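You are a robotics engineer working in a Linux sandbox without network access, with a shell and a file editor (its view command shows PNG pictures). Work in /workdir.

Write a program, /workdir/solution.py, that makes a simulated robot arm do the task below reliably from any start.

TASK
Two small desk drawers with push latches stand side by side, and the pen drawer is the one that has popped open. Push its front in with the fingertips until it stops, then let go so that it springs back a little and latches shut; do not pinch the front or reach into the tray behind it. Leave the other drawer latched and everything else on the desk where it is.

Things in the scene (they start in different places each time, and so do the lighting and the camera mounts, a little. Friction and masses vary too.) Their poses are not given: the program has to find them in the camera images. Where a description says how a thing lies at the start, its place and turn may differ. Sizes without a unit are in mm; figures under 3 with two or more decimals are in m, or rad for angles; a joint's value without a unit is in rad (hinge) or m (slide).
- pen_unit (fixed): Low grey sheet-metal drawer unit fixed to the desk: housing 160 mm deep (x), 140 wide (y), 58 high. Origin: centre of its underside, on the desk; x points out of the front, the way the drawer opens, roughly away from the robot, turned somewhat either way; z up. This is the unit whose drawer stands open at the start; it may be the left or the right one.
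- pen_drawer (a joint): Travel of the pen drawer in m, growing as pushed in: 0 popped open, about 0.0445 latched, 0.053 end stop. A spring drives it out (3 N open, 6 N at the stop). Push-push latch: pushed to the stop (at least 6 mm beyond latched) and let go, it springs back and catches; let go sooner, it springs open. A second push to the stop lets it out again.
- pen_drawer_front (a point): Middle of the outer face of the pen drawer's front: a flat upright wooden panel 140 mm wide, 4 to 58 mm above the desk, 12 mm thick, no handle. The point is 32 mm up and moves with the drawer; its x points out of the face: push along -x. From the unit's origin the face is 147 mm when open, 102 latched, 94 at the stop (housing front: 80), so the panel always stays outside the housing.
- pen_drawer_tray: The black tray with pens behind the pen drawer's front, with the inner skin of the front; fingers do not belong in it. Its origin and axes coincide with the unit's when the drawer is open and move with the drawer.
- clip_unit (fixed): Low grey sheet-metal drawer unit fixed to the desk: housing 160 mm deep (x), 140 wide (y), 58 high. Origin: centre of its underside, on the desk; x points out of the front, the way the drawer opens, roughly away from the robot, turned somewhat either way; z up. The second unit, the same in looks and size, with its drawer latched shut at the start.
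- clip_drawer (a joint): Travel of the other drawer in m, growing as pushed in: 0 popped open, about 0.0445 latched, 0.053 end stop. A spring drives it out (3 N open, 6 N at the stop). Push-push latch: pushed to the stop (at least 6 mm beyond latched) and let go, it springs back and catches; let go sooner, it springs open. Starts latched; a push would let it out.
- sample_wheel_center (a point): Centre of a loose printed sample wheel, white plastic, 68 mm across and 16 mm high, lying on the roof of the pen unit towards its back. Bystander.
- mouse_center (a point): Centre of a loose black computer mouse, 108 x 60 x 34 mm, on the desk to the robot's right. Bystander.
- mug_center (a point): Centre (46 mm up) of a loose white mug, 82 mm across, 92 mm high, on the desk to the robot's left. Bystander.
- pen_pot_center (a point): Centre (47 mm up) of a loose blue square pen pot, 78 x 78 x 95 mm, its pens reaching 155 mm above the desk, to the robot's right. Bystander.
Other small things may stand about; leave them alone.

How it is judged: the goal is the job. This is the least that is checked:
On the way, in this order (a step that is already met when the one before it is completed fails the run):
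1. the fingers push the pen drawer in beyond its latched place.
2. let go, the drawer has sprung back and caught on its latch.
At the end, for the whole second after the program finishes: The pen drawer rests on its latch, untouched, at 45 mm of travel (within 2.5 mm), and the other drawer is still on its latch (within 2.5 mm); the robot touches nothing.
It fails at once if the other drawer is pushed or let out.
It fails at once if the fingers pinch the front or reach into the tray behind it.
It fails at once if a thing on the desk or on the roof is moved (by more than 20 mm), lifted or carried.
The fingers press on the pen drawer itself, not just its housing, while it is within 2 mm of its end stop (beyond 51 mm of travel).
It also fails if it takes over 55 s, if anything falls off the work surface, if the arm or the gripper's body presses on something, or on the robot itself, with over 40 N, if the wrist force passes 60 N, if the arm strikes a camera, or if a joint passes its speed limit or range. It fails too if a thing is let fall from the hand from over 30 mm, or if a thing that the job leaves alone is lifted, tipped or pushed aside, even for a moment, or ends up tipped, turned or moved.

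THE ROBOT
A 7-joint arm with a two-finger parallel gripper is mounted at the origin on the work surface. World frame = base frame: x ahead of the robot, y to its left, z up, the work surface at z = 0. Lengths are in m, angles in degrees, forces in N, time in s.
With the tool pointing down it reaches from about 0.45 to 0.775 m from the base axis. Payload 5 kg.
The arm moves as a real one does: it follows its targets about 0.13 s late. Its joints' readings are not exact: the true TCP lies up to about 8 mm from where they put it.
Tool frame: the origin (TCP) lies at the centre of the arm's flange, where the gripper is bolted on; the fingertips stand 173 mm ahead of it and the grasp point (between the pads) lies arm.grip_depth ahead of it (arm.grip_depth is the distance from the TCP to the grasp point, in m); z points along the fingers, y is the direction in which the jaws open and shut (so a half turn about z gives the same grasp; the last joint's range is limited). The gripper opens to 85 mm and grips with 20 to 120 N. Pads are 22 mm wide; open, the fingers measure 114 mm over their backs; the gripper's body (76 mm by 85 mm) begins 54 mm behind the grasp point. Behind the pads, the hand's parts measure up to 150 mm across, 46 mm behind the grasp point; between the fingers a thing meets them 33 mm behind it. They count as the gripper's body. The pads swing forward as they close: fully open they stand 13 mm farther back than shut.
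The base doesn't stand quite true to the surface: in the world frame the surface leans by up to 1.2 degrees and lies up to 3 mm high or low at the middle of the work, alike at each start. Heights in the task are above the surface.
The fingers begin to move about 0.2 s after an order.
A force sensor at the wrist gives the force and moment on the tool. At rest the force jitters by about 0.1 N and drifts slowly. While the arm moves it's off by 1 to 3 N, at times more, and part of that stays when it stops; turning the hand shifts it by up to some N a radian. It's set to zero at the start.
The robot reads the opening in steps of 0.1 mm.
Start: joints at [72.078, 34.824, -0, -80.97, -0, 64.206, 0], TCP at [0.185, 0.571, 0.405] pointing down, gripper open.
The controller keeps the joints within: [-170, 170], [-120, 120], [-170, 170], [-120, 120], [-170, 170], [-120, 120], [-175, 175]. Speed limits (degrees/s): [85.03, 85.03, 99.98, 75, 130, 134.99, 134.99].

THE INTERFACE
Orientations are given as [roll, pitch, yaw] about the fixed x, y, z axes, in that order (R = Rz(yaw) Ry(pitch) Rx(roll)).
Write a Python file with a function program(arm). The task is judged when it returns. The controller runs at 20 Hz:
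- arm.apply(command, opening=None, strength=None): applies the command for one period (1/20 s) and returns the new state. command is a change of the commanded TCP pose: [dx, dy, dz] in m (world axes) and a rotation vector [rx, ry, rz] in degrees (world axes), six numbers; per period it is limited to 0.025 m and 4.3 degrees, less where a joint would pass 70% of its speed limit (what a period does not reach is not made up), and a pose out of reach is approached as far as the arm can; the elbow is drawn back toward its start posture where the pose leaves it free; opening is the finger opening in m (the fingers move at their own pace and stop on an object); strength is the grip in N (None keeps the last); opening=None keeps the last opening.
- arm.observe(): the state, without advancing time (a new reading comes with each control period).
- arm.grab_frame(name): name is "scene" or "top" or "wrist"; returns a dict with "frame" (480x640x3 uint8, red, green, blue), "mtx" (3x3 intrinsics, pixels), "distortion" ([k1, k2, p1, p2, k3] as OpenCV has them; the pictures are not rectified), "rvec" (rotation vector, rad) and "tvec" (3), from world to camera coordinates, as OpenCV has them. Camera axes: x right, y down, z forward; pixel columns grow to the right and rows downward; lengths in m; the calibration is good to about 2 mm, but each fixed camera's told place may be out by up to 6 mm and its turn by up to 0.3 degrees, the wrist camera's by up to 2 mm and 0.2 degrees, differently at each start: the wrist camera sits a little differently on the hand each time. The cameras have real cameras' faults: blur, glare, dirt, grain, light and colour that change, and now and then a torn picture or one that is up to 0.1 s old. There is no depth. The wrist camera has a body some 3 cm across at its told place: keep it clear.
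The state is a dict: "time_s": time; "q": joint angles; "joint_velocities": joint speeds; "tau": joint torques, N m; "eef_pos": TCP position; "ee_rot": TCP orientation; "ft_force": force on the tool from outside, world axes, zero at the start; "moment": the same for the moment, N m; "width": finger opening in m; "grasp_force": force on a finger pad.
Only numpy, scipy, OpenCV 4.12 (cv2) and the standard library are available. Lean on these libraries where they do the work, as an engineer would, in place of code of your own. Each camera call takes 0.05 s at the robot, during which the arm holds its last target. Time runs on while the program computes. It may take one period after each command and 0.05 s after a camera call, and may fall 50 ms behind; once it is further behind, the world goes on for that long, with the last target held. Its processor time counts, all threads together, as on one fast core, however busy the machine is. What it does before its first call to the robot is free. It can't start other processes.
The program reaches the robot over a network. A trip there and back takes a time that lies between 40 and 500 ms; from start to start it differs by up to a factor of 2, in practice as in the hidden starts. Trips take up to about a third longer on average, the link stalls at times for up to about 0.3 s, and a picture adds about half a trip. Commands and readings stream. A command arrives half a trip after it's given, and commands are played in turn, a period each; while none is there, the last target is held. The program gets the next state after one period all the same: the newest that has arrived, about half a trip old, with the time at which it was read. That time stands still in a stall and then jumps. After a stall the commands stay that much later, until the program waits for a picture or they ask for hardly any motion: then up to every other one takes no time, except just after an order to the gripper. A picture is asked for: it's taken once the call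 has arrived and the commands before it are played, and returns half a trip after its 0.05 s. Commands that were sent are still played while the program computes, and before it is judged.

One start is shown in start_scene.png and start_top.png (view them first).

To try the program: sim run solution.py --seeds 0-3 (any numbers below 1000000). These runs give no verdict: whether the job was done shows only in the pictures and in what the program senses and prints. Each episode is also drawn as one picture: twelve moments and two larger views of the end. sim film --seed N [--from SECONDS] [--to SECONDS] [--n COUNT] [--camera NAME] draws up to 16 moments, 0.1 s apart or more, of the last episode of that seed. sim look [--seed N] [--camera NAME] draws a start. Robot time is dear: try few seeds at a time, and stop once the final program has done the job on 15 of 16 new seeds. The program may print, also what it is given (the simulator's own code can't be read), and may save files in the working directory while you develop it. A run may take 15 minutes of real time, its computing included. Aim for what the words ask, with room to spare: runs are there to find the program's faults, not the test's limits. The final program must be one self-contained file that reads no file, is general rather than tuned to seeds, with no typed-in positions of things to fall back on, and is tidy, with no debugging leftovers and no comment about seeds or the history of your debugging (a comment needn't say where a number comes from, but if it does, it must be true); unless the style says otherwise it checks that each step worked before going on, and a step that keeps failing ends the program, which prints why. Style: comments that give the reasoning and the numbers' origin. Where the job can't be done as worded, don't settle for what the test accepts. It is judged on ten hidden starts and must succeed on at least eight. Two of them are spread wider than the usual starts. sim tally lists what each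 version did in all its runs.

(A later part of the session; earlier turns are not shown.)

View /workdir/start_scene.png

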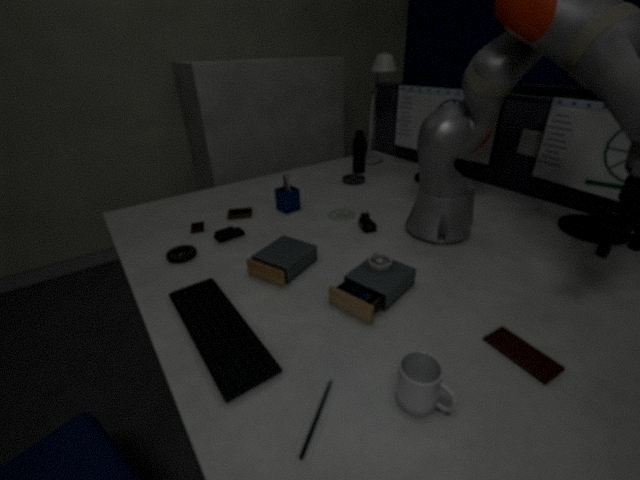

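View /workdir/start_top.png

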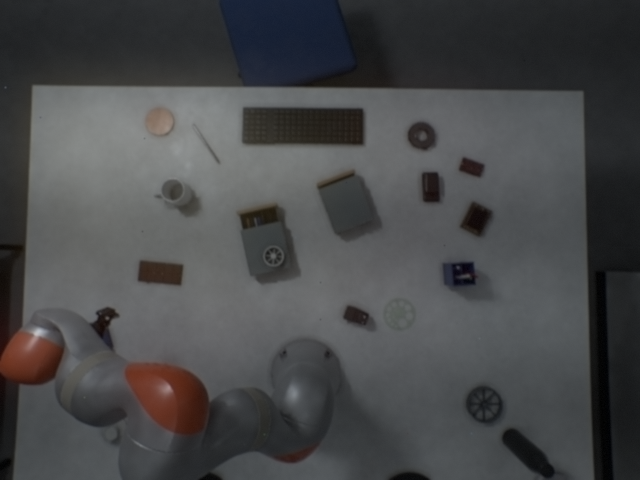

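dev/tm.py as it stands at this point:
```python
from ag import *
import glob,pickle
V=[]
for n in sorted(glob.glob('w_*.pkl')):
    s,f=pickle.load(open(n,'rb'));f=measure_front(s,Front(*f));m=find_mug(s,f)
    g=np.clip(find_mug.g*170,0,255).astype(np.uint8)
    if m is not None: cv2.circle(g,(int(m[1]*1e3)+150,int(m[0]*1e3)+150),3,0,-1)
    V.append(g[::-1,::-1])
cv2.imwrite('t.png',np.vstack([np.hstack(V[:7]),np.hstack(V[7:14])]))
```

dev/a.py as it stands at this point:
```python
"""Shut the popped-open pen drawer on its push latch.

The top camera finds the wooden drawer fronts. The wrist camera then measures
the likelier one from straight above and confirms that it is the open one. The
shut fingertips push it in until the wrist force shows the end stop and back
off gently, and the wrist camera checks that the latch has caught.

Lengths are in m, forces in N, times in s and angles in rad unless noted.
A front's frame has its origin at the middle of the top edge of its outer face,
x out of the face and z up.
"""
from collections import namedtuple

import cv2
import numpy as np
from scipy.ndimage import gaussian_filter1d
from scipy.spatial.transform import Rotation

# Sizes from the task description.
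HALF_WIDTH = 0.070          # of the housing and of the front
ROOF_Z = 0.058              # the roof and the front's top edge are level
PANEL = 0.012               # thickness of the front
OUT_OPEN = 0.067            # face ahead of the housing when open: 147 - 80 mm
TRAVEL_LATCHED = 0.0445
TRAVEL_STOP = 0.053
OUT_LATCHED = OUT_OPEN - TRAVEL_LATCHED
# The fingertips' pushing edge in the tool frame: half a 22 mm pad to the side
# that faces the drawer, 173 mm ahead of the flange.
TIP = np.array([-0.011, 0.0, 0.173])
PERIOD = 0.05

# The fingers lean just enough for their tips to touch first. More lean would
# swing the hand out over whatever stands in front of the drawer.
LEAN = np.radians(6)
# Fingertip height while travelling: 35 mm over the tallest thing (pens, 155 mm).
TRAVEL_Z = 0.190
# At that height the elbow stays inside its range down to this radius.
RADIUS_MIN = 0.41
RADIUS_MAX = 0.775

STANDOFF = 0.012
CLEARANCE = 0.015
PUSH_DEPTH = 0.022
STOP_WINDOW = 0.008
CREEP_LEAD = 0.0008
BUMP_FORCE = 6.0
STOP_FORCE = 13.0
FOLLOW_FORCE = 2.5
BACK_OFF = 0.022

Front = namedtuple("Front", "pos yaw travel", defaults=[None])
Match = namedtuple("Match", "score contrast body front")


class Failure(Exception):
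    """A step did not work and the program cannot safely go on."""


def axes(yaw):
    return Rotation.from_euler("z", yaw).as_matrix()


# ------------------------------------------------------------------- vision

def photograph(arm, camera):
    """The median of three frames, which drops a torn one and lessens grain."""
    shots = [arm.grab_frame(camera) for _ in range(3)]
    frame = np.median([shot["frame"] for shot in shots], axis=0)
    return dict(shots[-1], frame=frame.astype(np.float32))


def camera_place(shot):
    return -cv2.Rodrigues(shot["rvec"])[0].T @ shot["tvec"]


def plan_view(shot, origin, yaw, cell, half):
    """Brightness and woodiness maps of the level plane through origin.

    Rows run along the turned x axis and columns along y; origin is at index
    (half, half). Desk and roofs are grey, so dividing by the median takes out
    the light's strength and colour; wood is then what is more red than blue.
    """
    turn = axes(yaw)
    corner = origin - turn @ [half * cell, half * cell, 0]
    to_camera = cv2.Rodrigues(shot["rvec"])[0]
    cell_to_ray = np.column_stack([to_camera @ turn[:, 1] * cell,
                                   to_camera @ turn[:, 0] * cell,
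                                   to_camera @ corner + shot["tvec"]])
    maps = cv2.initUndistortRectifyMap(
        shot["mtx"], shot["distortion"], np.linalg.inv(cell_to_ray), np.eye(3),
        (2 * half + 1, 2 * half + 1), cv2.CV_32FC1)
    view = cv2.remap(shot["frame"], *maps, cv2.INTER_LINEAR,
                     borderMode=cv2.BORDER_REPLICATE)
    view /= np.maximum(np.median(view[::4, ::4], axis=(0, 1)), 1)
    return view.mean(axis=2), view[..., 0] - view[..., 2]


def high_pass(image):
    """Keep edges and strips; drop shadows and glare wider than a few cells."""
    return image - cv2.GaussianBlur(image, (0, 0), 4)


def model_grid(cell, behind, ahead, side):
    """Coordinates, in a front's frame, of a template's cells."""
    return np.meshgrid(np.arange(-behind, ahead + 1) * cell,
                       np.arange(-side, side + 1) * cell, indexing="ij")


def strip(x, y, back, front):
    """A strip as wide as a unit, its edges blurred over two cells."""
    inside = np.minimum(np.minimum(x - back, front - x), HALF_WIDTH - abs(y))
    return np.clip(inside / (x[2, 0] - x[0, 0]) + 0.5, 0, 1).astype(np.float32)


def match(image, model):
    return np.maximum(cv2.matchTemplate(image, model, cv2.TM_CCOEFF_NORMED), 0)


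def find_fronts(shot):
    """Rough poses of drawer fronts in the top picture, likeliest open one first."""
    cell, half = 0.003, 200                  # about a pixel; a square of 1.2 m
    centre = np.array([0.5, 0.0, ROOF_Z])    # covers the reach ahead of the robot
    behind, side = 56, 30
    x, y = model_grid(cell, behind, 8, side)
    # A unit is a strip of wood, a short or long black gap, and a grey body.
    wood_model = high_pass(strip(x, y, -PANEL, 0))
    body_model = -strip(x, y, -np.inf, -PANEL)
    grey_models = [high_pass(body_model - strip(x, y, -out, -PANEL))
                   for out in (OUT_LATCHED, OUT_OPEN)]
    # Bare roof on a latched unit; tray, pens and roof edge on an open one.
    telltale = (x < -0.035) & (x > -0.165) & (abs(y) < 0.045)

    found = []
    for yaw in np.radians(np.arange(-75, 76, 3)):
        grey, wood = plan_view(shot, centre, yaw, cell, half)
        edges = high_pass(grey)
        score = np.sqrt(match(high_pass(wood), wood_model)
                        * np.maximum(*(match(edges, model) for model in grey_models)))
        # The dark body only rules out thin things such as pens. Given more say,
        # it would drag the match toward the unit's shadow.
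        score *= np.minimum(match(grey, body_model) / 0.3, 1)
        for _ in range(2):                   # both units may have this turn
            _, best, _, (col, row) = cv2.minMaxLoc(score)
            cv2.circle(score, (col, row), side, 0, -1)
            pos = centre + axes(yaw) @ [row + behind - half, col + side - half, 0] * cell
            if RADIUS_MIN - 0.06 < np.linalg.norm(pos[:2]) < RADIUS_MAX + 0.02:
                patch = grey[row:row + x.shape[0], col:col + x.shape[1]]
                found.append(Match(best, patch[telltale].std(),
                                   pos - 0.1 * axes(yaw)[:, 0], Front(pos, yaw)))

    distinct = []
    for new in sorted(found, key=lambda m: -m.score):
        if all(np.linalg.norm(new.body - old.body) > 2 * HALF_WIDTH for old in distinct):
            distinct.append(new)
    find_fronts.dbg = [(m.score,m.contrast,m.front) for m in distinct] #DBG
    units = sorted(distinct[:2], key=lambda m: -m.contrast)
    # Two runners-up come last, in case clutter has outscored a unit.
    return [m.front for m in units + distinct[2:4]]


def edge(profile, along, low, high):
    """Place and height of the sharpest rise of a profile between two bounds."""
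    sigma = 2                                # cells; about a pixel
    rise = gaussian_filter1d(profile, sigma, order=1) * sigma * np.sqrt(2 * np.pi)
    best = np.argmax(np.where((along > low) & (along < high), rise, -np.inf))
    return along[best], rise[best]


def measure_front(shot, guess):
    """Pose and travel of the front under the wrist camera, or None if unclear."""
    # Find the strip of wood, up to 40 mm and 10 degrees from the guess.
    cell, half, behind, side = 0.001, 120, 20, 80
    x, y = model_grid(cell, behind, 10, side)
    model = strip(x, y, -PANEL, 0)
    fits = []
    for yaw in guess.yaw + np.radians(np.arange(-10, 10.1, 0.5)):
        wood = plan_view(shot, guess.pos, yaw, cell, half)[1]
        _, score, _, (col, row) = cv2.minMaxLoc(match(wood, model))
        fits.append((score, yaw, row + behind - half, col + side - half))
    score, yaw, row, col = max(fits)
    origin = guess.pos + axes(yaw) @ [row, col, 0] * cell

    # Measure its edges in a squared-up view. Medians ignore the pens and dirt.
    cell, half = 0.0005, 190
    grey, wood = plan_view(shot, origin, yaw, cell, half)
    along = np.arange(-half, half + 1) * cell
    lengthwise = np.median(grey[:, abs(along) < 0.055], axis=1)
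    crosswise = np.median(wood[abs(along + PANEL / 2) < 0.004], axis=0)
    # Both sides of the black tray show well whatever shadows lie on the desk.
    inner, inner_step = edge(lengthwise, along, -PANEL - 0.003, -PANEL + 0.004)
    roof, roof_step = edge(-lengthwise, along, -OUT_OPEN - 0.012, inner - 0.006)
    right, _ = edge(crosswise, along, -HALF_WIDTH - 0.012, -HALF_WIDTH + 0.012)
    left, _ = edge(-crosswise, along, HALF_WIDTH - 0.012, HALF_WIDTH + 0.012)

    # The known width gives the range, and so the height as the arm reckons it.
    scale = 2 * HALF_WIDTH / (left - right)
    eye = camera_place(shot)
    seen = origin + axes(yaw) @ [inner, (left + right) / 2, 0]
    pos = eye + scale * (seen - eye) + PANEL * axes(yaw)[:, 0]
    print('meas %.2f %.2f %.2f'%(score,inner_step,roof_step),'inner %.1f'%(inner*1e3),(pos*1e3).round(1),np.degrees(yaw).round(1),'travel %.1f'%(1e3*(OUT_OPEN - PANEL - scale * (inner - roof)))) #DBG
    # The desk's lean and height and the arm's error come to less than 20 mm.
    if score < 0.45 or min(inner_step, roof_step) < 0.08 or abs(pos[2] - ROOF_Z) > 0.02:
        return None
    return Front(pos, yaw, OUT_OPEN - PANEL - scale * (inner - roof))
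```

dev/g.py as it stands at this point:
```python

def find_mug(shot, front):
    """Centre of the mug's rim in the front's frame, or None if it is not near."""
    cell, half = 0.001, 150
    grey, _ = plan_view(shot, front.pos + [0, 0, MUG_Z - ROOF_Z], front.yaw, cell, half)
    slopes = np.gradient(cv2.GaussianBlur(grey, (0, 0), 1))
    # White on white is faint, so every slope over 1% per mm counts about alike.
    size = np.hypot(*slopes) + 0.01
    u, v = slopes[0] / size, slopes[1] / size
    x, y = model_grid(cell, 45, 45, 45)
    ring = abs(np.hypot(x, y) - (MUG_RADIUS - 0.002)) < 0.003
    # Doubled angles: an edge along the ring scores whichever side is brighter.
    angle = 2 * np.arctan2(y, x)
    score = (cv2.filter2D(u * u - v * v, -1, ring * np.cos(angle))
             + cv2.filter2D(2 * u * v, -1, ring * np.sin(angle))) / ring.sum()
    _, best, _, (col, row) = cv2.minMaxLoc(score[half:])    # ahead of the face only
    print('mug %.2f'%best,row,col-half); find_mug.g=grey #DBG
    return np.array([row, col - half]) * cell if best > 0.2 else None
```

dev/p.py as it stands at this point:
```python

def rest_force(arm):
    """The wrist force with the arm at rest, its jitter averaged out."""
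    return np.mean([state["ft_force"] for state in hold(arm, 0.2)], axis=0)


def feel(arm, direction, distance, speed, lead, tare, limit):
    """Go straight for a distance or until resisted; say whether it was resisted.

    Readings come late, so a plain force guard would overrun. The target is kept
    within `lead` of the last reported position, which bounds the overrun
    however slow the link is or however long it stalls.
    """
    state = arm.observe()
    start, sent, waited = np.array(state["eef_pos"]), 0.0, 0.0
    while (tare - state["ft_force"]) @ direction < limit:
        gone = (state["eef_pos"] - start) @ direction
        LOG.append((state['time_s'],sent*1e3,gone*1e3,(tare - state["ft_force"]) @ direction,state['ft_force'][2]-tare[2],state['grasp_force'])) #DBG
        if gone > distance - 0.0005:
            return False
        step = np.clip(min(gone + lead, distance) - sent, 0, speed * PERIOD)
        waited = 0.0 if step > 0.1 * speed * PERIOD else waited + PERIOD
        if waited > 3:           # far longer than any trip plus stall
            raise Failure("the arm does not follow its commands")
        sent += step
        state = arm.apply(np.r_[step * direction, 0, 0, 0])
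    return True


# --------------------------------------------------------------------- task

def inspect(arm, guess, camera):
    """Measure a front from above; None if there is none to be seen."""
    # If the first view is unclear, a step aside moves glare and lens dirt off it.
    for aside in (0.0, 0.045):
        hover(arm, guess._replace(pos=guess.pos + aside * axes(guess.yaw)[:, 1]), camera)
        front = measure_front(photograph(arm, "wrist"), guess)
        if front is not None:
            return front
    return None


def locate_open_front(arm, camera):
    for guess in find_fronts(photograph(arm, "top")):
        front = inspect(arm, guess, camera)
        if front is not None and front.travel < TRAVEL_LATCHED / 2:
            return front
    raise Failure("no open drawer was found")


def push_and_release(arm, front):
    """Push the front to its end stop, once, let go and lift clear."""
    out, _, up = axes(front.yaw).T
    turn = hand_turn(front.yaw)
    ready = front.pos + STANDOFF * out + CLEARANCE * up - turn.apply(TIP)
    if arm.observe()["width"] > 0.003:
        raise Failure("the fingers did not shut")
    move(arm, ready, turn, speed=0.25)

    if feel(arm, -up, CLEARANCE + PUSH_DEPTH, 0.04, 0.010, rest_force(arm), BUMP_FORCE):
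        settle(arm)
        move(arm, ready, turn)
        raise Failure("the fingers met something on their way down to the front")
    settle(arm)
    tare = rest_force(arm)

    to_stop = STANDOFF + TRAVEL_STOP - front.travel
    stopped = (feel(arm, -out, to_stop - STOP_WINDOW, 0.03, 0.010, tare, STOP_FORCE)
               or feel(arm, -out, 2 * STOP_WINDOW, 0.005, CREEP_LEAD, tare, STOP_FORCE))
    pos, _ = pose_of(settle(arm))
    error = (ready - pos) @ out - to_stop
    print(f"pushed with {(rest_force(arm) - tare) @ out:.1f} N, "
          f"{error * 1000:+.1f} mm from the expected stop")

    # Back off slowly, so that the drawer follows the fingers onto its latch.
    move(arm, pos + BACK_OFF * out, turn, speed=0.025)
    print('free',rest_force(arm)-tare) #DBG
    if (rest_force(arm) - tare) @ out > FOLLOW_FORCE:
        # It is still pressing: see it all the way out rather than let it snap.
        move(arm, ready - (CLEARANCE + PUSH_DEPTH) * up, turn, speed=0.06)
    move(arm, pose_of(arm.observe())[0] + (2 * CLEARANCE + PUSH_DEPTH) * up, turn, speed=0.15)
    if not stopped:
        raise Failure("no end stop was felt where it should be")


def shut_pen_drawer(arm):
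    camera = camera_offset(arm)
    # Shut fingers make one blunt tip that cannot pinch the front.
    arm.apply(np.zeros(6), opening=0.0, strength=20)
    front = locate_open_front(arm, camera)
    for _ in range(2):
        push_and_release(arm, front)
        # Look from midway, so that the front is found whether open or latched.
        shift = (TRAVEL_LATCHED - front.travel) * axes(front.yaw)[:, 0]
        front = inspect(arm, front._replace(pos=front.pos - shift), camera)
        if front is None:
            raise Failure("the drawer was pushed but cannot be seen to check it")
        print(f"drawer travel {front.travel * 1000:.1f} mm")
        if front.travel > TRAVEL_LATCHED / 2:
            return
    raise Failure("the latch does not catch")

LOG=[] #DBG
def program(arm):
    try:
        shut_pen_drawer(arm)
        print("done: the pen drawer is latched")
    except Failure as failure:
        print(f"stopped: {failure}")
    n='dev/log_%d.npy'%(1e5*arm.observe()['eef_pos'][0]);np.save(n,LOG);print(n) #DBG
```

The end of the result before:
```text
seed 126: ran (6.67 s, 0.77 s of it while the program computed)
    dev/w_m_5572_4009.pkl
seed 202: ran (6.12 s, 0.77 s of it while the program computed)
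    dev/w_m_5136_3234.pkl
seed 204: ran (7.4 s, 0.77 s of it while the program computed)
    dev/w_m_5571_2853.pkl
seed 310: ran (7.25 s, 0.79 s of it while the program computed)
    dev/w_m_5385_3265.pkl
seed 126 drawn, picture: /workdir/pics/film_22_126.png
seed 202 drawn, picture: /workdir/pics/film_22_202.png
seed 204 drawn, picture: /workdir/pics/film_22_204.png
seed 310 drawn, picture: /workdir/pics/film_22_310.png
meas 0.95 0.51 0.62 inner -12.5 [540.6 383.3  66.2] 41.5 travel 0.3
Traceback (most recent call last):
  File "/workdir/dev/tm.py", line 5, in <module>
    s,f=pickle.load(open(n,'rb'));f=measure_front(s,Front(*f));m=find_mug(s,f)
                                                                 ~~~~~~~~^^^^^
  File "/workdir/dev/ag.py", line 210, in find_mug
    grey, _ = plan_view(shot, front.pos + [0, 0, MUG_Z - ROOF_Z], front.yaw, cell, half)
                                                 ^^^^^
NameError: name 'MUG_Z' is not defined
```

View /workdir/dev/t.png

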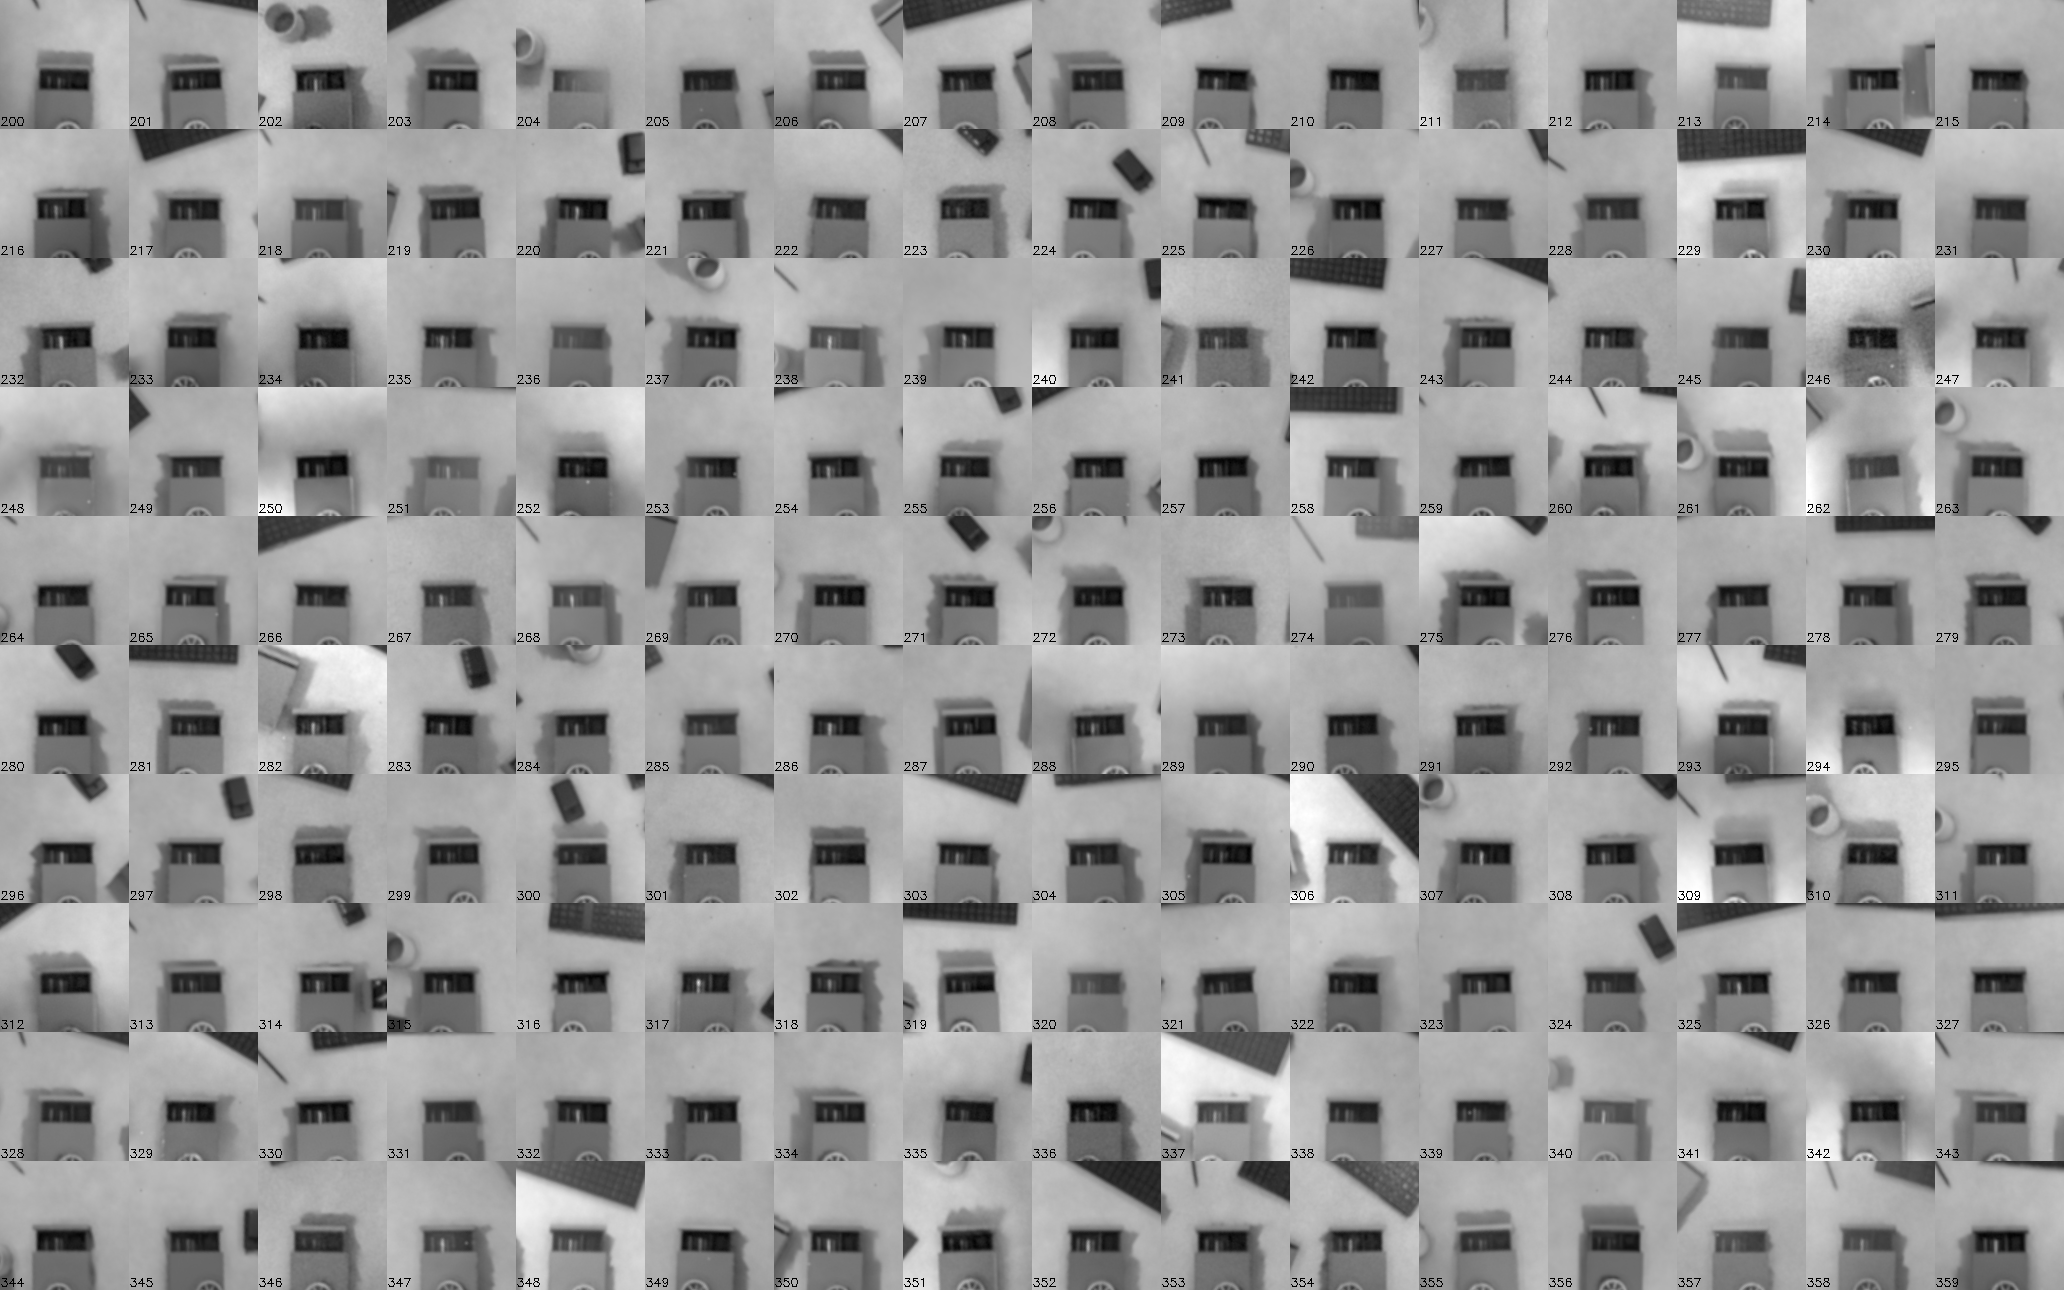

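```bash
cd /workdir/dev; sed -i 's/^OUT_LATCHED = .*/&\nMUG_RADIUS = 0.041\nMUG_Z = 0.092/' a.py; cat a.py g.py > ag.py; python3 tm.py
```

View /workdir/dev/t.png

```text
meas 0.95 0.51 0.62 inner -12.5 [540.6 383.3  66.2] 41.5 travel 0.3
mug 0.21 72 11
meas 0.95 0.38 0.41 inner -11.5 [ 551.8 -284.3   59.9] -41.5 travel -0.1
mug 0.09 25 -15
meas 0.98 0.49 0.60 inner -12.0 [ 558.6 -207.9   59.9] 11.0 travel 44.6
mug 0.10 104 -107
meas 0.98 0.40 0.54 inner -12.0 [ 589.1 -225.9   58.9] -1.5 travel 44.5
mug 0.11 26 -6
meas 0.90 0.39 0.39 inner -11.5 [710.3  98.9  65.3] -21.5 travel -0.4
mug 0.22 73 97
meas 0.97 0.57 0.44 inner -12.0 [706.3 100.   65.3] -18.5 travel 0.6
mug 0.23 89 82
meas 0.97 0.54 0.55 inner -12.0 [ 444.  -260.9   55.1] -1.0 travel 44.4
mug 0.10 25 1
meas 0.92 0.41 0.38 inner -11.5 [ 542.1 -245.8   58. ] -31.5 travel 44.0
mug 0.10 24 -31
meas 0.90 0.49 0.44 inner -11.5 [559.2 325.7  66.2] 29.5 travel 44.3
mug 0.24 81 115
meas 0.96 0.48 0.55 inner -12.5 [671.8 -76.4  63.5] 22.5 travel 44.2
mug 0.10 44 -5
meas 0.94 0.46 0.57 inner -12.5 [510.7 335.1  63.5] 26.5 travel 0.2
mug 0.23 84 57
meas 0.96 0.60 0.58 inner -12.5 [539.4 326.   64.4] 20.5 travel 0.4
mug 0.26 54 139
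meas 0.96 0.60 0.47 inner -12.5 [555.1 301.   63.5] 2.5 travel 0.2
mug 0.38 46 140
meas 0.96 0.47 0.55 inner -12.0 [557.3 409.4  68. ] 45.0 travel 0.2
mug 0.40 76 30
```

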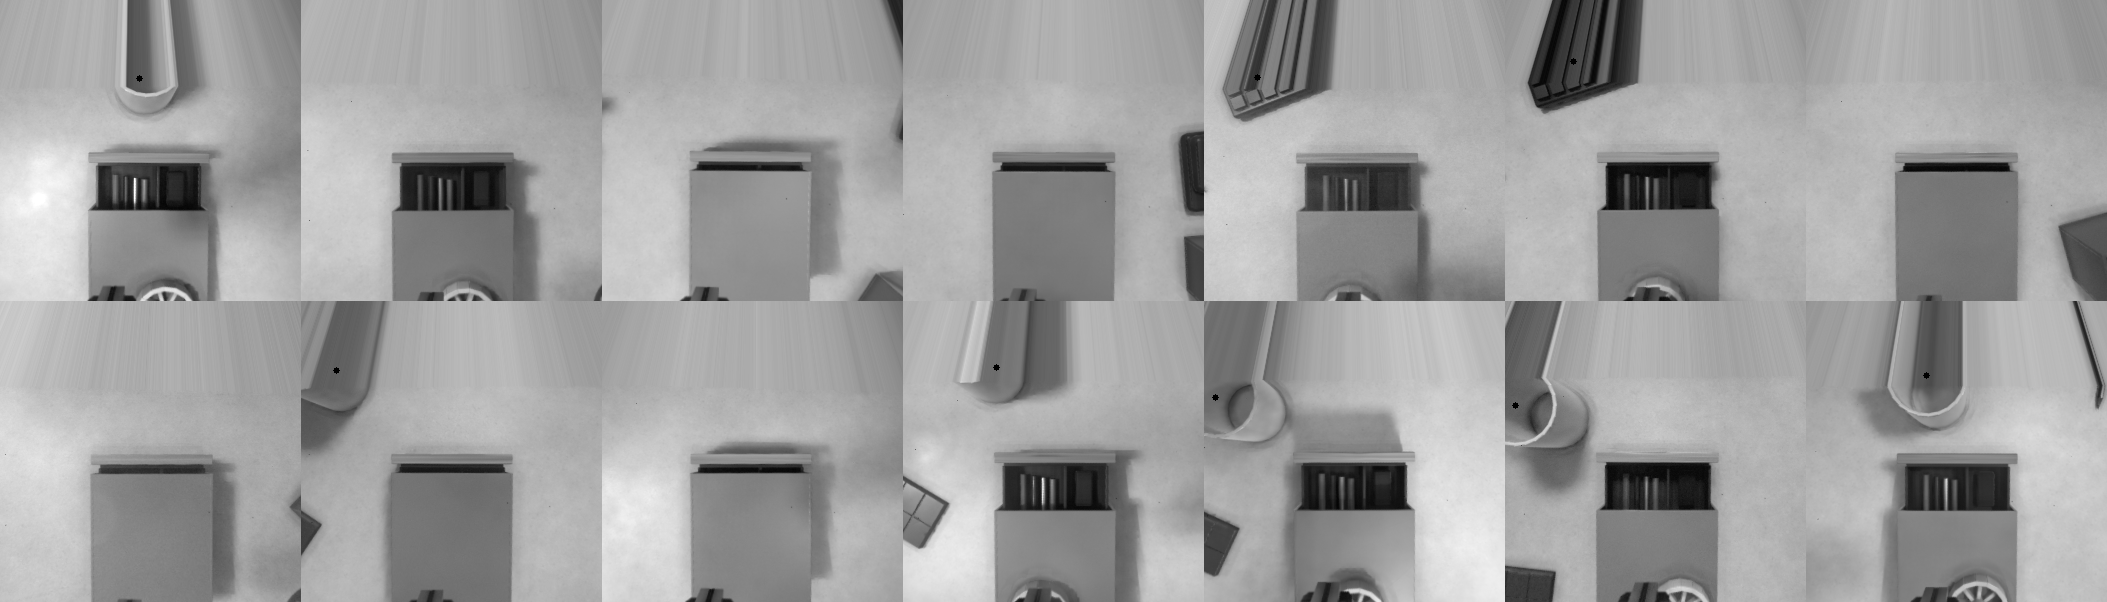

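```bash
cd /workdir/dev; python3 - <<'E'
s=''.join(open(f).read() for f in('a.py','g.py','m.py','p.py'))
def rep(a,b):
    global s
    assert s.count(a)==1,a
    s=s.replace(a,b)
def between(a,b,new):
    global s
    i=s.index(a);j=s.index(b,i);s=s[:i]+new+s[j:]
between('# The fingers lean just','Front = namedtuple','''# The fingers lean just enough for their tips to touch first. More lean would
# swing the hand out over whatever stands in front of the drawer.
LEAN = np.radians(4)
# Fingertip height between places: 35 mm over the tallest thing (pens, 155 mm).
HOVER_Z = 0.190
RADIUS_MIN = 0.41           # keeps the elbow inside its range at that height
RADIUS_MAX = 0.775          # the stated reach

# The tips come down this far from the face: the wrist camera's stated errors
# (2 mm place, 2 mm calibration, 0.2 degrees) add up to 5 mm.
STANDOFF = 0.009
CLEARANCE = 0.012           # free moves end this far above the front's top edge
# Below the top edge: well on the face, yet 40 mm up, over a 34 mm mouse.
PUSH_DEPTH = 0.018
SIDE_STEP = 0.050           # to dodge the mug; 20 mm of the front remain
# Half sizes of the shut fingers' links level with the mug's rim (estimated).
LINKS = np.array([0.020, 0.030])
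STOP_WINDOW = 0.007         # the stop is felt for this far either side of its place
# Measured at the stop: about 15 N per mm, so this lead adds at most 18 N.
CREEP_LEAD = 0.0012
STOP_FORCE = 13.0           # the spring's 6 N, 3 N of sensor error, 4 N to spare
BUMP_FORCE = 6.0            # twice the sensor's error in motion
FOLLOW_FORCE = 2.5          # half of what an unlatched drawer presses with
BACK_OFF = 0.022            # the 8.5 mm spring-back and ample room beyond

''')
between('def find_mug','    grey, _ = plan_view(shot, front.pos + [0, 0, MUG','''def find_mug(shot, front):
    """Centre of the mug's rim in the front's frame, or None if it is not near."""
    cell, half = 0.001, 160
''')
between('    _, best, _, (col, row) = cv2.minMaxLoc(score[half:])','\n\n# ---','''    near = 110               # cells; from farther off the rim cannot meet the hand
    _, best, _, (col, row) = cv2.minMaxLoc(score[half:half + near, half - near:half + near])
    print('mug %.2f'%best,row,col-near) #DBG
    return np.array([row, col - near]) * cell if best > 0.25 else None
''')
between('def push_and_release','    # Back off slowly','''def choose_spot(arm, front, camera):
    """Where along the front to push: its middle, unless the mug stands there."""
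    # From over the front the view ends 70 mm ahead; this shows a near mug whole.
    hover(arm, front._replace(pos=front.pos + 0.06 * axes(front.yaw)[:, 0]), camera)
    mug = find_mug(photograph(arm, "wrist"), front)
    if mug is None:
        return 0.0
    spot = -np.copysign(SIDE_STEP, mug[1])
    overhang = np.tan(LEAN) * (MUG_Z - ROOF_Z + PUSH_DEPTH)
    hand = np.array([STANDOFF - TIP[0] + overhang, spot])
    if np.linalg.norm(np.maximum(abs(mug - hand) - LINKS, 0)) < MUG_RADIUS:
        raise Failure("the mug leaves no room for the hand in front of the drawer")
    print(f"the mug is near: pushing {spot * 1000:+.0f} mm from the middle")
    return spot


def push_and_release(arm, front, spot):
    """Push the front to its end stop, once, let go and lift clear."""
    out, side, up = axes(front.yaw).T
    turn = hand_turn(front.yaw)
    ready = front.pos + STANDOFF * out + spot * side + CLEARANCE * up - turn.apply(TIP)
    if arm.observe()["width"] > 0.003:
        raise Failure("the fingers did not shut")
    move(arm, ready, turn, speed=0.25)

    if feel(arm, -up, CLEARANCE + PUSH_DEPTH, rest_force(arm), BUMP_FORCE, lead=0.005):
        settle(arm)
        move(arm, ready, turn)
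        raise Failure("the fingers met something on their way down to the front")
    settle(arm)
    tare = rest_force(arm)

    # The hand never reverses on the way in: a second push would undo the latch.
    to_stop = STANDOFF + TRAVEL_STOP - front.travel
    jammed = feel(arm, -out, to_stop - STOP_WINDOW, tare, STOP_FORCE, lead=0.010)
    at_stop = not jammed and feel(arm, -out, 2 * STOP_WINDOW, tare, STOP_FORCE, CREEP_LEAD)
    pos, _ = pose_of(settle(arm))
    print(f"pushed with {(rest_force(arm) - tare) @ out:.1f} N, "
          f"{((ready - pos) @ out - to_stop) * 1000:+.1f} mm from the expected stop")

''')
rep('if not stopped:','if not at_stop:')
rep('def feel(arm, direction, distance, speed, lead, tare, limit):','def feel(arm, direction, distance, tare, limit, lead):')
rep('''    state = arm.observe()
    start, sent''','''    stride = 0.03 * PERIOD       # 30 mm/s at most, so the tips meet the front softly
    state = arm.observe()
    start, sent''')
rep('0, speed * PERIOD)','0, stride)')
rep('step > 0.1 * speed * PERIOD','step > 0.02 * lead')
between('    for _ in range(2):\n        push_and','    raise Failure("the latch does not','''    spot = choose_spot(arm, front, camera)
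    for _ in range(2):           # a third try would not fit into the 55 s
        push_and_release(arm, front, spot)
        # Look where the latched front should be; an open one is in view too.
        shift = (TRAVEL_LATCHED - front.travel) * axes(front.yaw)[:, 0]
        front = inspect(arm, front._replace(pos=front.pos - shift), camera)
        if front is None:
            raise Failure("the drawer was pushed but cannot be seen to check it")
        print(f"the drawer rests at {front.travel * 1000:.1f} mm of travel")
        if abs(front.travel - TRAVEL_LATCHED) < 0.0025:      # the task's tolerance
            return
        if front.travel > TRAVEL_LATCHED / 2:
            # It may well be latched, and another push would then let it out.
            raise Failure("the drawer looks neither latched nor open")
''')
rep('''    # The desk's lean and height and the arm's error come to less than 20 mm.
''','''    # Clear views score about 0.9 with steps of 0.4 or so. The desk's lean and
    # height and the arm's error come to less than 20 mm.
''')
rep('# Find the strip of wood, up to 40 mm and 10 degrees from the guess.','# Find the strip of wood, up to 40 mm aside and 10 degrees from the guess.')
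s=s.replace('TRAVEL_Z','HOVER_Z').replace('\nLOG=[] #DBG\n','\n\n')
s=''.join(l for l in s.splitlines(True) if not('#DBG' in l and ('LOG' in l or "'move'" in l)))
open('full.py','w').write(s)
E
cd ..; cp dev/full.py try.py; grep -v '#DBG' dev/full.py > solution.py; sim run try.py --seeds 126,116,314,282,300,229,246
```

```text
seed 126: ran (29.56 s, 1.02 s of it while the program computed)
  peaks (forces smoothed over 0.04 s; joint_speed as a share of its limit): {'wrist_N': 25.79, 'joint_speed': 0.68}
  printed:
    meas 0.97 0.48 0.53 inner -12.0 [557.3 409.4  68.1] 45.0 travel 0.6
    mug 0.56 75 30
    the mug is near: pushing -50 mm from the middle
    pushed with 21.3 N, +3.7 mm from the expected stop
    free [-0.11185077 -0.4056057  -0.09062555]
    meas 0.98 0.46 0.55 inner -12.0 [525.1 378.   64.4] 45.0 travel 44.9
    the drawer rests at 44.9 mm of travel
    done: the pen drawer is latched
seed 116: ran (28.06 s, 1.0 s of it while the program computed)
  peaks (forces smoothed over 0.04 s; joint_speed as a share of its limit): {'wrist_N': 26.07, 'joint_speed': 0.63}
  printed:
    meas 0.97 0.50 0.60 inner -12.0 [541.  383.1  65.4] 41.5 travel 0.1
    mug 0.65 94 3
    the mug is near: pushing -50 mm from the middle
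    pushed with 21.1 N, +5.2 mm from the expected stop
    free [-0.05865327 -0.25297261  0.42264694]
    meas 0.96 0.46 0.54 inner -11.5 [507.  353.7  65.4] 41.0 travel 44.5
    the drawer rests at 44.5 mm of travel
    done: the pen drawer is latched
seed 314: ran (25.31 s, 0.99 s of it while the program computed)
  peaks (forces smoothed over 0.04 s; joint_speed as a share of its limit): {'wrist_N': 22.15, 'joint_speed': 0.59}
  printed:
    meas 0.97 0.43 0.35 inner -12.0 [ 483.6 -335.1   58.9] -18.0 travel 0.2
    mug 0.14 65 -78
    pushed with 19.1 N, +3.5 mm from the expected stop
    free [ 0.19411664 -0.45358091 -0.3588501 ]
    meas 0.95 0.46 0.34 inner -11.5 [ 440.9 -321.7   58.9] -18.0 travel 44.5
    the drawer rests at 44.5 mm of travel
    done: the pen drawer is latched
seed 282: ran (28.17 s, 1.01 s of it while the program computed)
  peaks (forces smoothed over 0.04 s; joint_speed as a share of its limit): {'wrist_N': 23.37, 'joint_speed': 0.56}
  printed:
    meas 0.98 0.62 0.60 inner -12.0 [602.7 -16.2  60.8] 28.5 travel 0.1
    mug 0.20 74 86
    pushed with 20.2 N, +3.7 mm from the expected stop
    free [-0.05904521  0.35021906 -0.45443493]
    meas 0.98 0.62 0.57 inner -12.0 [562.9 -38.1  59.9] 28.5 travel 45.0
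    the drawer rests at 45.0 mm of travel
    done: the pen drawer is latched
seed 300: ran (27.73 s, 1.07 s of it while the program computed)
  peaks (forces smoothed over 0.04 s; joint_speed as a share of its limit): {'wrist_N': 24.79, 'joint_speed': 0.58}
  printed:
    meas 0.80 0.53 0.40 inner -12.0 [ 531.1 -348.9   58. ] -46.5 travel 0.0
    mug 0.21 102 14
    pushed with 20.7 N, +1.8 mm from the expected stop
    free [ 0.07031592 -0.54020257  0.07055522]
    meas 0.80 0.53 0.47 inner -12.0 [ 520.7 -296.2   18.6] -46.5 travel 43.0
    meas 0.69 0.19 0.10 inner -12.0 [ 500.9 -316.2   57. ] -46.5 travel 44.0
    the drawer rests at 44.0 mm of travel
    done: the pen drawer is latched
seed 229: ran (29.79 s, 0.94 s of it while the program computed)
  peaks (forces smoothed over 0.04 s; joint_speed as a share of its limit): {'wrist_N': 26.39, 'joint_speed': 0.67}
  printed:
    meas 0.97 0.60 0.53 inner -12.5 [712.7  75.1  65.4] -3.0 travel 0.1
    mug 0.21 48 75
    pushed with 22.2 N, +1.2 mm from the expected stop
    free [ 0.05509631  0.44775714 -0.13703921]
    meas 0.98 0.47 0.45 inner -12.0 [668.3  77.2  64.5] -2.5 travel 44.5
    the drawer rests at 44.5 mm of travel
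    done: the pen drawer is latched
seed 246: ran (28.17 s, 0.96 s of it while the program computed)
  peaks (forces smoothed over 0.04 s; joint_speed as a share of its limit): {'wrist_N': 24.63, 'joint_speed': 0.54}
  printed:
    meas 0.95 0.72 0.59 inner -12.0 [604.8  73.9  61.8] -11.0 travel 0.3
    mug 0.15 82 -36
    pushed with 20.3 N, +3.1 mm from the expected stop
    free [-0.13391828 -0.40586721 -0.13242684]
    meas 0.95 0.67 0.59 inner -12.5 [561.   82.7  60.8] -11.0 travel 45.0
    the drawer rests at 45.0 mm of travel
    done: the pen drawer is latched
seed 116 drawn, picture: /workdir/pics/film_29_116.png
seed 126 drawn, picture: /workdir/pics/film_29_126.png
seed 229 drawn, picture: /workdir/pics/film_29_229.png
seed 246 drawn, picture: /workdir/pics/film_29_246.png
seed 282 drawn, picture: /workdir/pics/film_29_282.png
seed 300 drawn, picture: /workdir/pics/film_29_300.png
seed 314 drawn, picture: /workdir/pics/film_29_314.png
7 run
```

```bash
cd /workdir; sed 's|^    # Find the strip of wood, up|    import pickle; pickle.dump((shot,tuple(guess)),open("dev/w_x_%d.pkl"%(1e4*camera_place(shot)[0]),"wb"))\n&|' try.py > cap2.py; sim run cap2.py --seeds 300 | grep meas; cd dev; cat > vx.py <<'E'
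from full import *
import glob,pickle
A=[]
for n in sorted(glob.glob('w_x*.pkl')):
    s,f=pickle.load(open(n,'rb'));f=Front(*f)
    g,w=plan_view(s,f.pos,f.yaw,0.0005,240)
    A.append(np.hstack([s['frame'][...,::-1]]+[np.dstack([a[::-1,::-1][:480]]*3) for a in(np.clip(g*170,0,255),np.clip(w*200+100,0,255))]).astype(np.uint8))
cv2.imwrite('w.png',np.vstack(A))
E
python3 vx.py
```

View /workdir/dev/w.png

```text
    meas 0.80 0.53 0.40 inner -12.0 [ 531.1 -348.9   58. ] -46.5 travel 0.0
    meas 0.80 0.53 0.47 inner -12.0 [ 520.7 -296.2   18.6] -46.5 travel 43.0
    meas 0.69 0.19 0.10 inner -12.0 [ 500.9 -316.2   57. ] -46.5 travel 44.0
```

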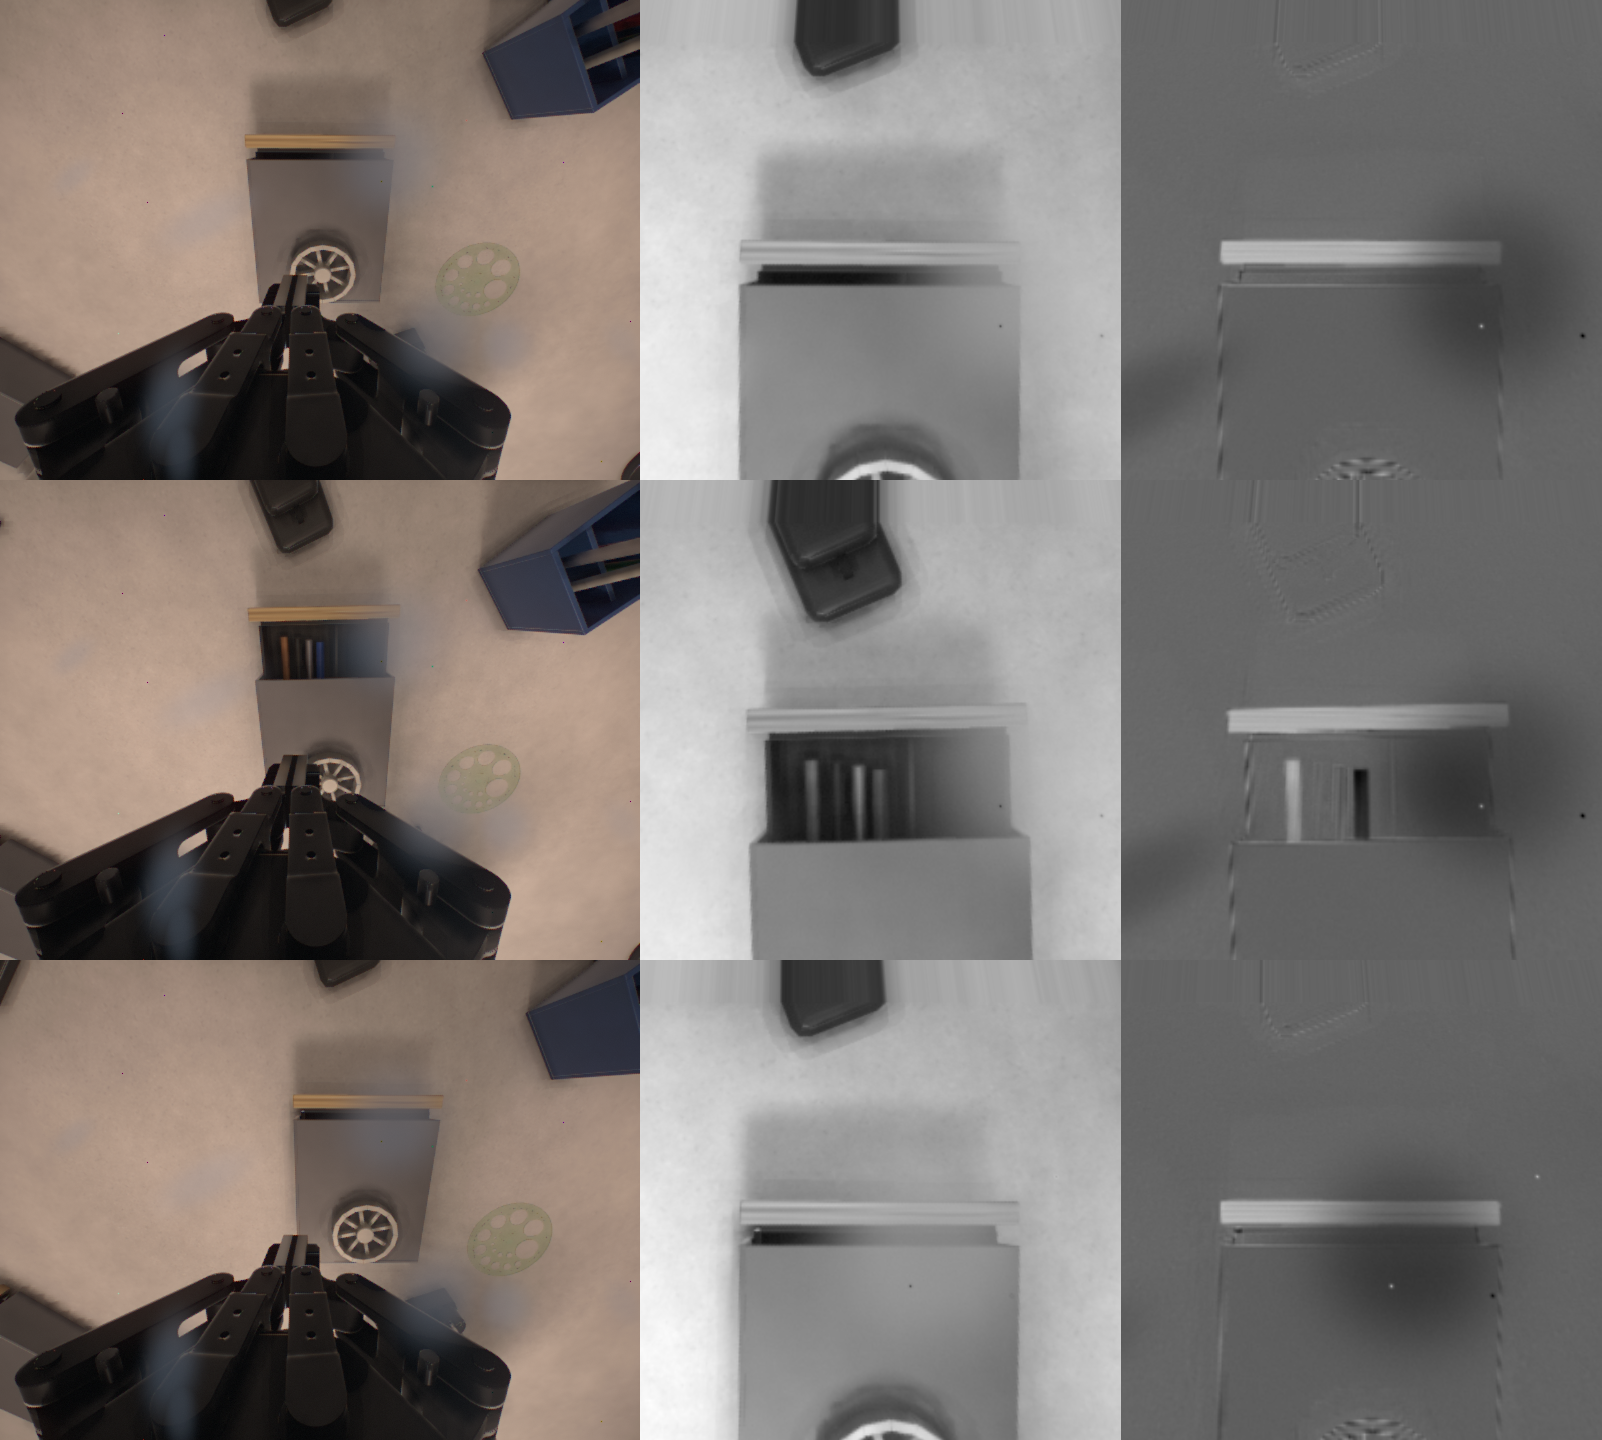

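```bash
cd /workdir/dev; python3 - <<'E'
s=open('full.py').read()
def rep(a,b):
    global s
    assert s.count(a)==1,a
    s=s.replace(a,b)
rep('''def high_pass(image):
    """Keep edges and strips; drop shadows and glare wider than a few cells."""
    return image - cv2.GaussianBlur(image, (0, 0), 4)''','''def high_pass(image, cell):
    """Keep what is as fine as a front's edge; drop shadows, glare and smudges."""
    return image - cv2.GaussianBlur(image, (0, 0), PANEL / cell)''')
rep('high_pass(strip(x, y, -PANEL, 0))','high_pass(strip(x, y, -PANEL, 0), cell)')
rep('-out, -PANEL))','-out, -PANEL), cell)')
rep('high_pass(grey)','high_pass(grey, cell)')
rep('high_pass(wood)','high_pass(wood, cell)')
rep('    model = strip(x, y, -PANEL, 0)','    model = high_pass(strip(x, y, -PANEL, 0), cell)')
rep('wood = plan_view(shot, guess.pos, yaw, cell, half)[1]','wood = high_pass(plan_view(shot, guess.pos, yaw, cell, half)[1], cell)')
rep('-HALF_WIDTH - 0.012, -HALF_WIDTH + 0.012','-HALF_WIDTH - 0.025, -HALF_WIDTH + 0.025')
rep('HALF_WIDTH - 0.012, HALF_WIDTH + 0.012','HALF_WIDTH - 0.025, HALF_WIDTH + 0.025')
rep('0.0005, 190','0.0005, 200')
rep('< 0.08 or','< 0.05 or')
rep('''    # Clear views score about 0.9 with steps of 0.4 or so. The desk's lean and
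    # height and the arm's error come to less than 20 mm.''','''    # Clear views score about 0.9, with steps of 0.4 (0.1 under a smudge). The
    # desk's lean and height and the arm's error come to less than 20 mm.''')
rep('    return np.array([row, col - near]) * cell if best > 0.25','    # A rim scores about 0.6, other things about 0.2.\n    return np.array([row, col - near]) * cell if best > 0.33')
rep('STOP_WINDOW = 0.007         # the stop is felt for this far either side of its place','''# The stop is felt for from this far before its expected place to this far
# beyond: the camera's error with room to spare, and the give of arm and pads.
STOP_EARLY = 0.007
STOP_LATE = 0.012''')
rep('to_stop - STOP_WINDOW','to_stop - STOP_EARLY')
rep('feel(arm, -out, 2 * STOP_WINDOW, tare, STOP_FORCE, CREEP_LEAD)','feel(arm, -out, STOP_EARLY + STOP_LATE, tare,\n                                  STOP_FORCE, CREEP_LEAD)')
open('full.py','w').write(s)
E
grep -v '#DBG' full.py > ../solution.py; cat > tz.py <<'E'
import sys; sys.path.insert(0,'..')
from solution import *
import glob,pickle
rng=np.random.default_rng(0);E=[];none=0
for n in sorted(glob.glob('w_*.pkl')):
    s,g=pickle.load(open(n,'rb'));g=Front(*g);f=measure_front(s,g);print((f.pos*1e3).round(1),round(f.travel*1e3,1))
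    for k in range(10):
        v,u=np.mgrid[:480,:640];a=(rng.uniform(.5,.85)*np.exp(-((u-rng.uniform(230,410))**2+(v-rng.uniform(100,200))**2)/2/rng.uniform(20,50)**2))[...,None]
        im=s['frame']*(1-a)+a*np.median(s['frame'])*rng.uniform(.5,1.4)*rng.uniform(.85,1.15,3)+rng.normal(0,2,s['frame'].shape)
        h=measure_front(dict(s,frame=im.astype(np.float32)),g)
        if h is None: none+=1
        else: E.append([*(axes(f.yaw).T@(h.pos-f.pos)*1e3),np.degrees(h.yaw-f.yaw),1e3*(h.travel-f.travel)])
print(none,len(E),np.abs(E).max(0))
E
python3 tz.py; cd ..; python3 - <<'E'
s=open('solution.py').read()
s=s.replace('    at_stop = not jammed and feel(','    N.append(1)\n    at_stop = len(N)==1 or not jammed and feel(')+'\nN=[]\n'
open('short.py','w').write(s)
E
sim run short.py --seeds 300
```

```text
[540.6 383.3  66.2] 0.3
[ 551.8 -284.3   59.9] -0.1
[ 558.6 -207.9   59.9] 44.6
[ 589.1 -225.9   58.9] 44.5
[710.3  98.9  65.3] -0.4
[706.3 100.   65.3] 0.6
[ 444.  -260.9   55.1] 44.4
[ 542.1 -245.8   58. ] 44.0
[559.2 325.7  66.2] 44.3
[671.9 -76.2  63.5] 44.2
[510.7 335.1  63.5] 0.2
[539.4 326.   64.4] 0.4
[555.1 301.   63.5] 0.2
[557.3 409.4  68. ] 0.2
[ 500.7 -316.4   58.9] 44.5
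[ 531.1 -348.9   58. ] 0.0
[ 500.9 -316.2   57. ] 44.0
0 170 [0.53804354 0.50831425 1.90609816 0.5        1.00358423]
seed 300: ran (41.68 s, 1.18 s of it while the program computed)
  peaks (forces smoothed over 0.04 s; joint_speed as a share of its limit): {'wrist_N': 23.71, 'joint_speed': 0.69}
  printed:
    pushed with 6.1 N, -7.2 mm from the expected stop
    the drawer rests at -0.5 mm of travel
    pushed with 19.5 N, +1.7 mm from the expected stop
    the drawer rests at 45.0 mm of travel
    done: the pen drawer is latched
seed 300 drawn, picture: /workdir/pics/film_31_300.png
1 run
```

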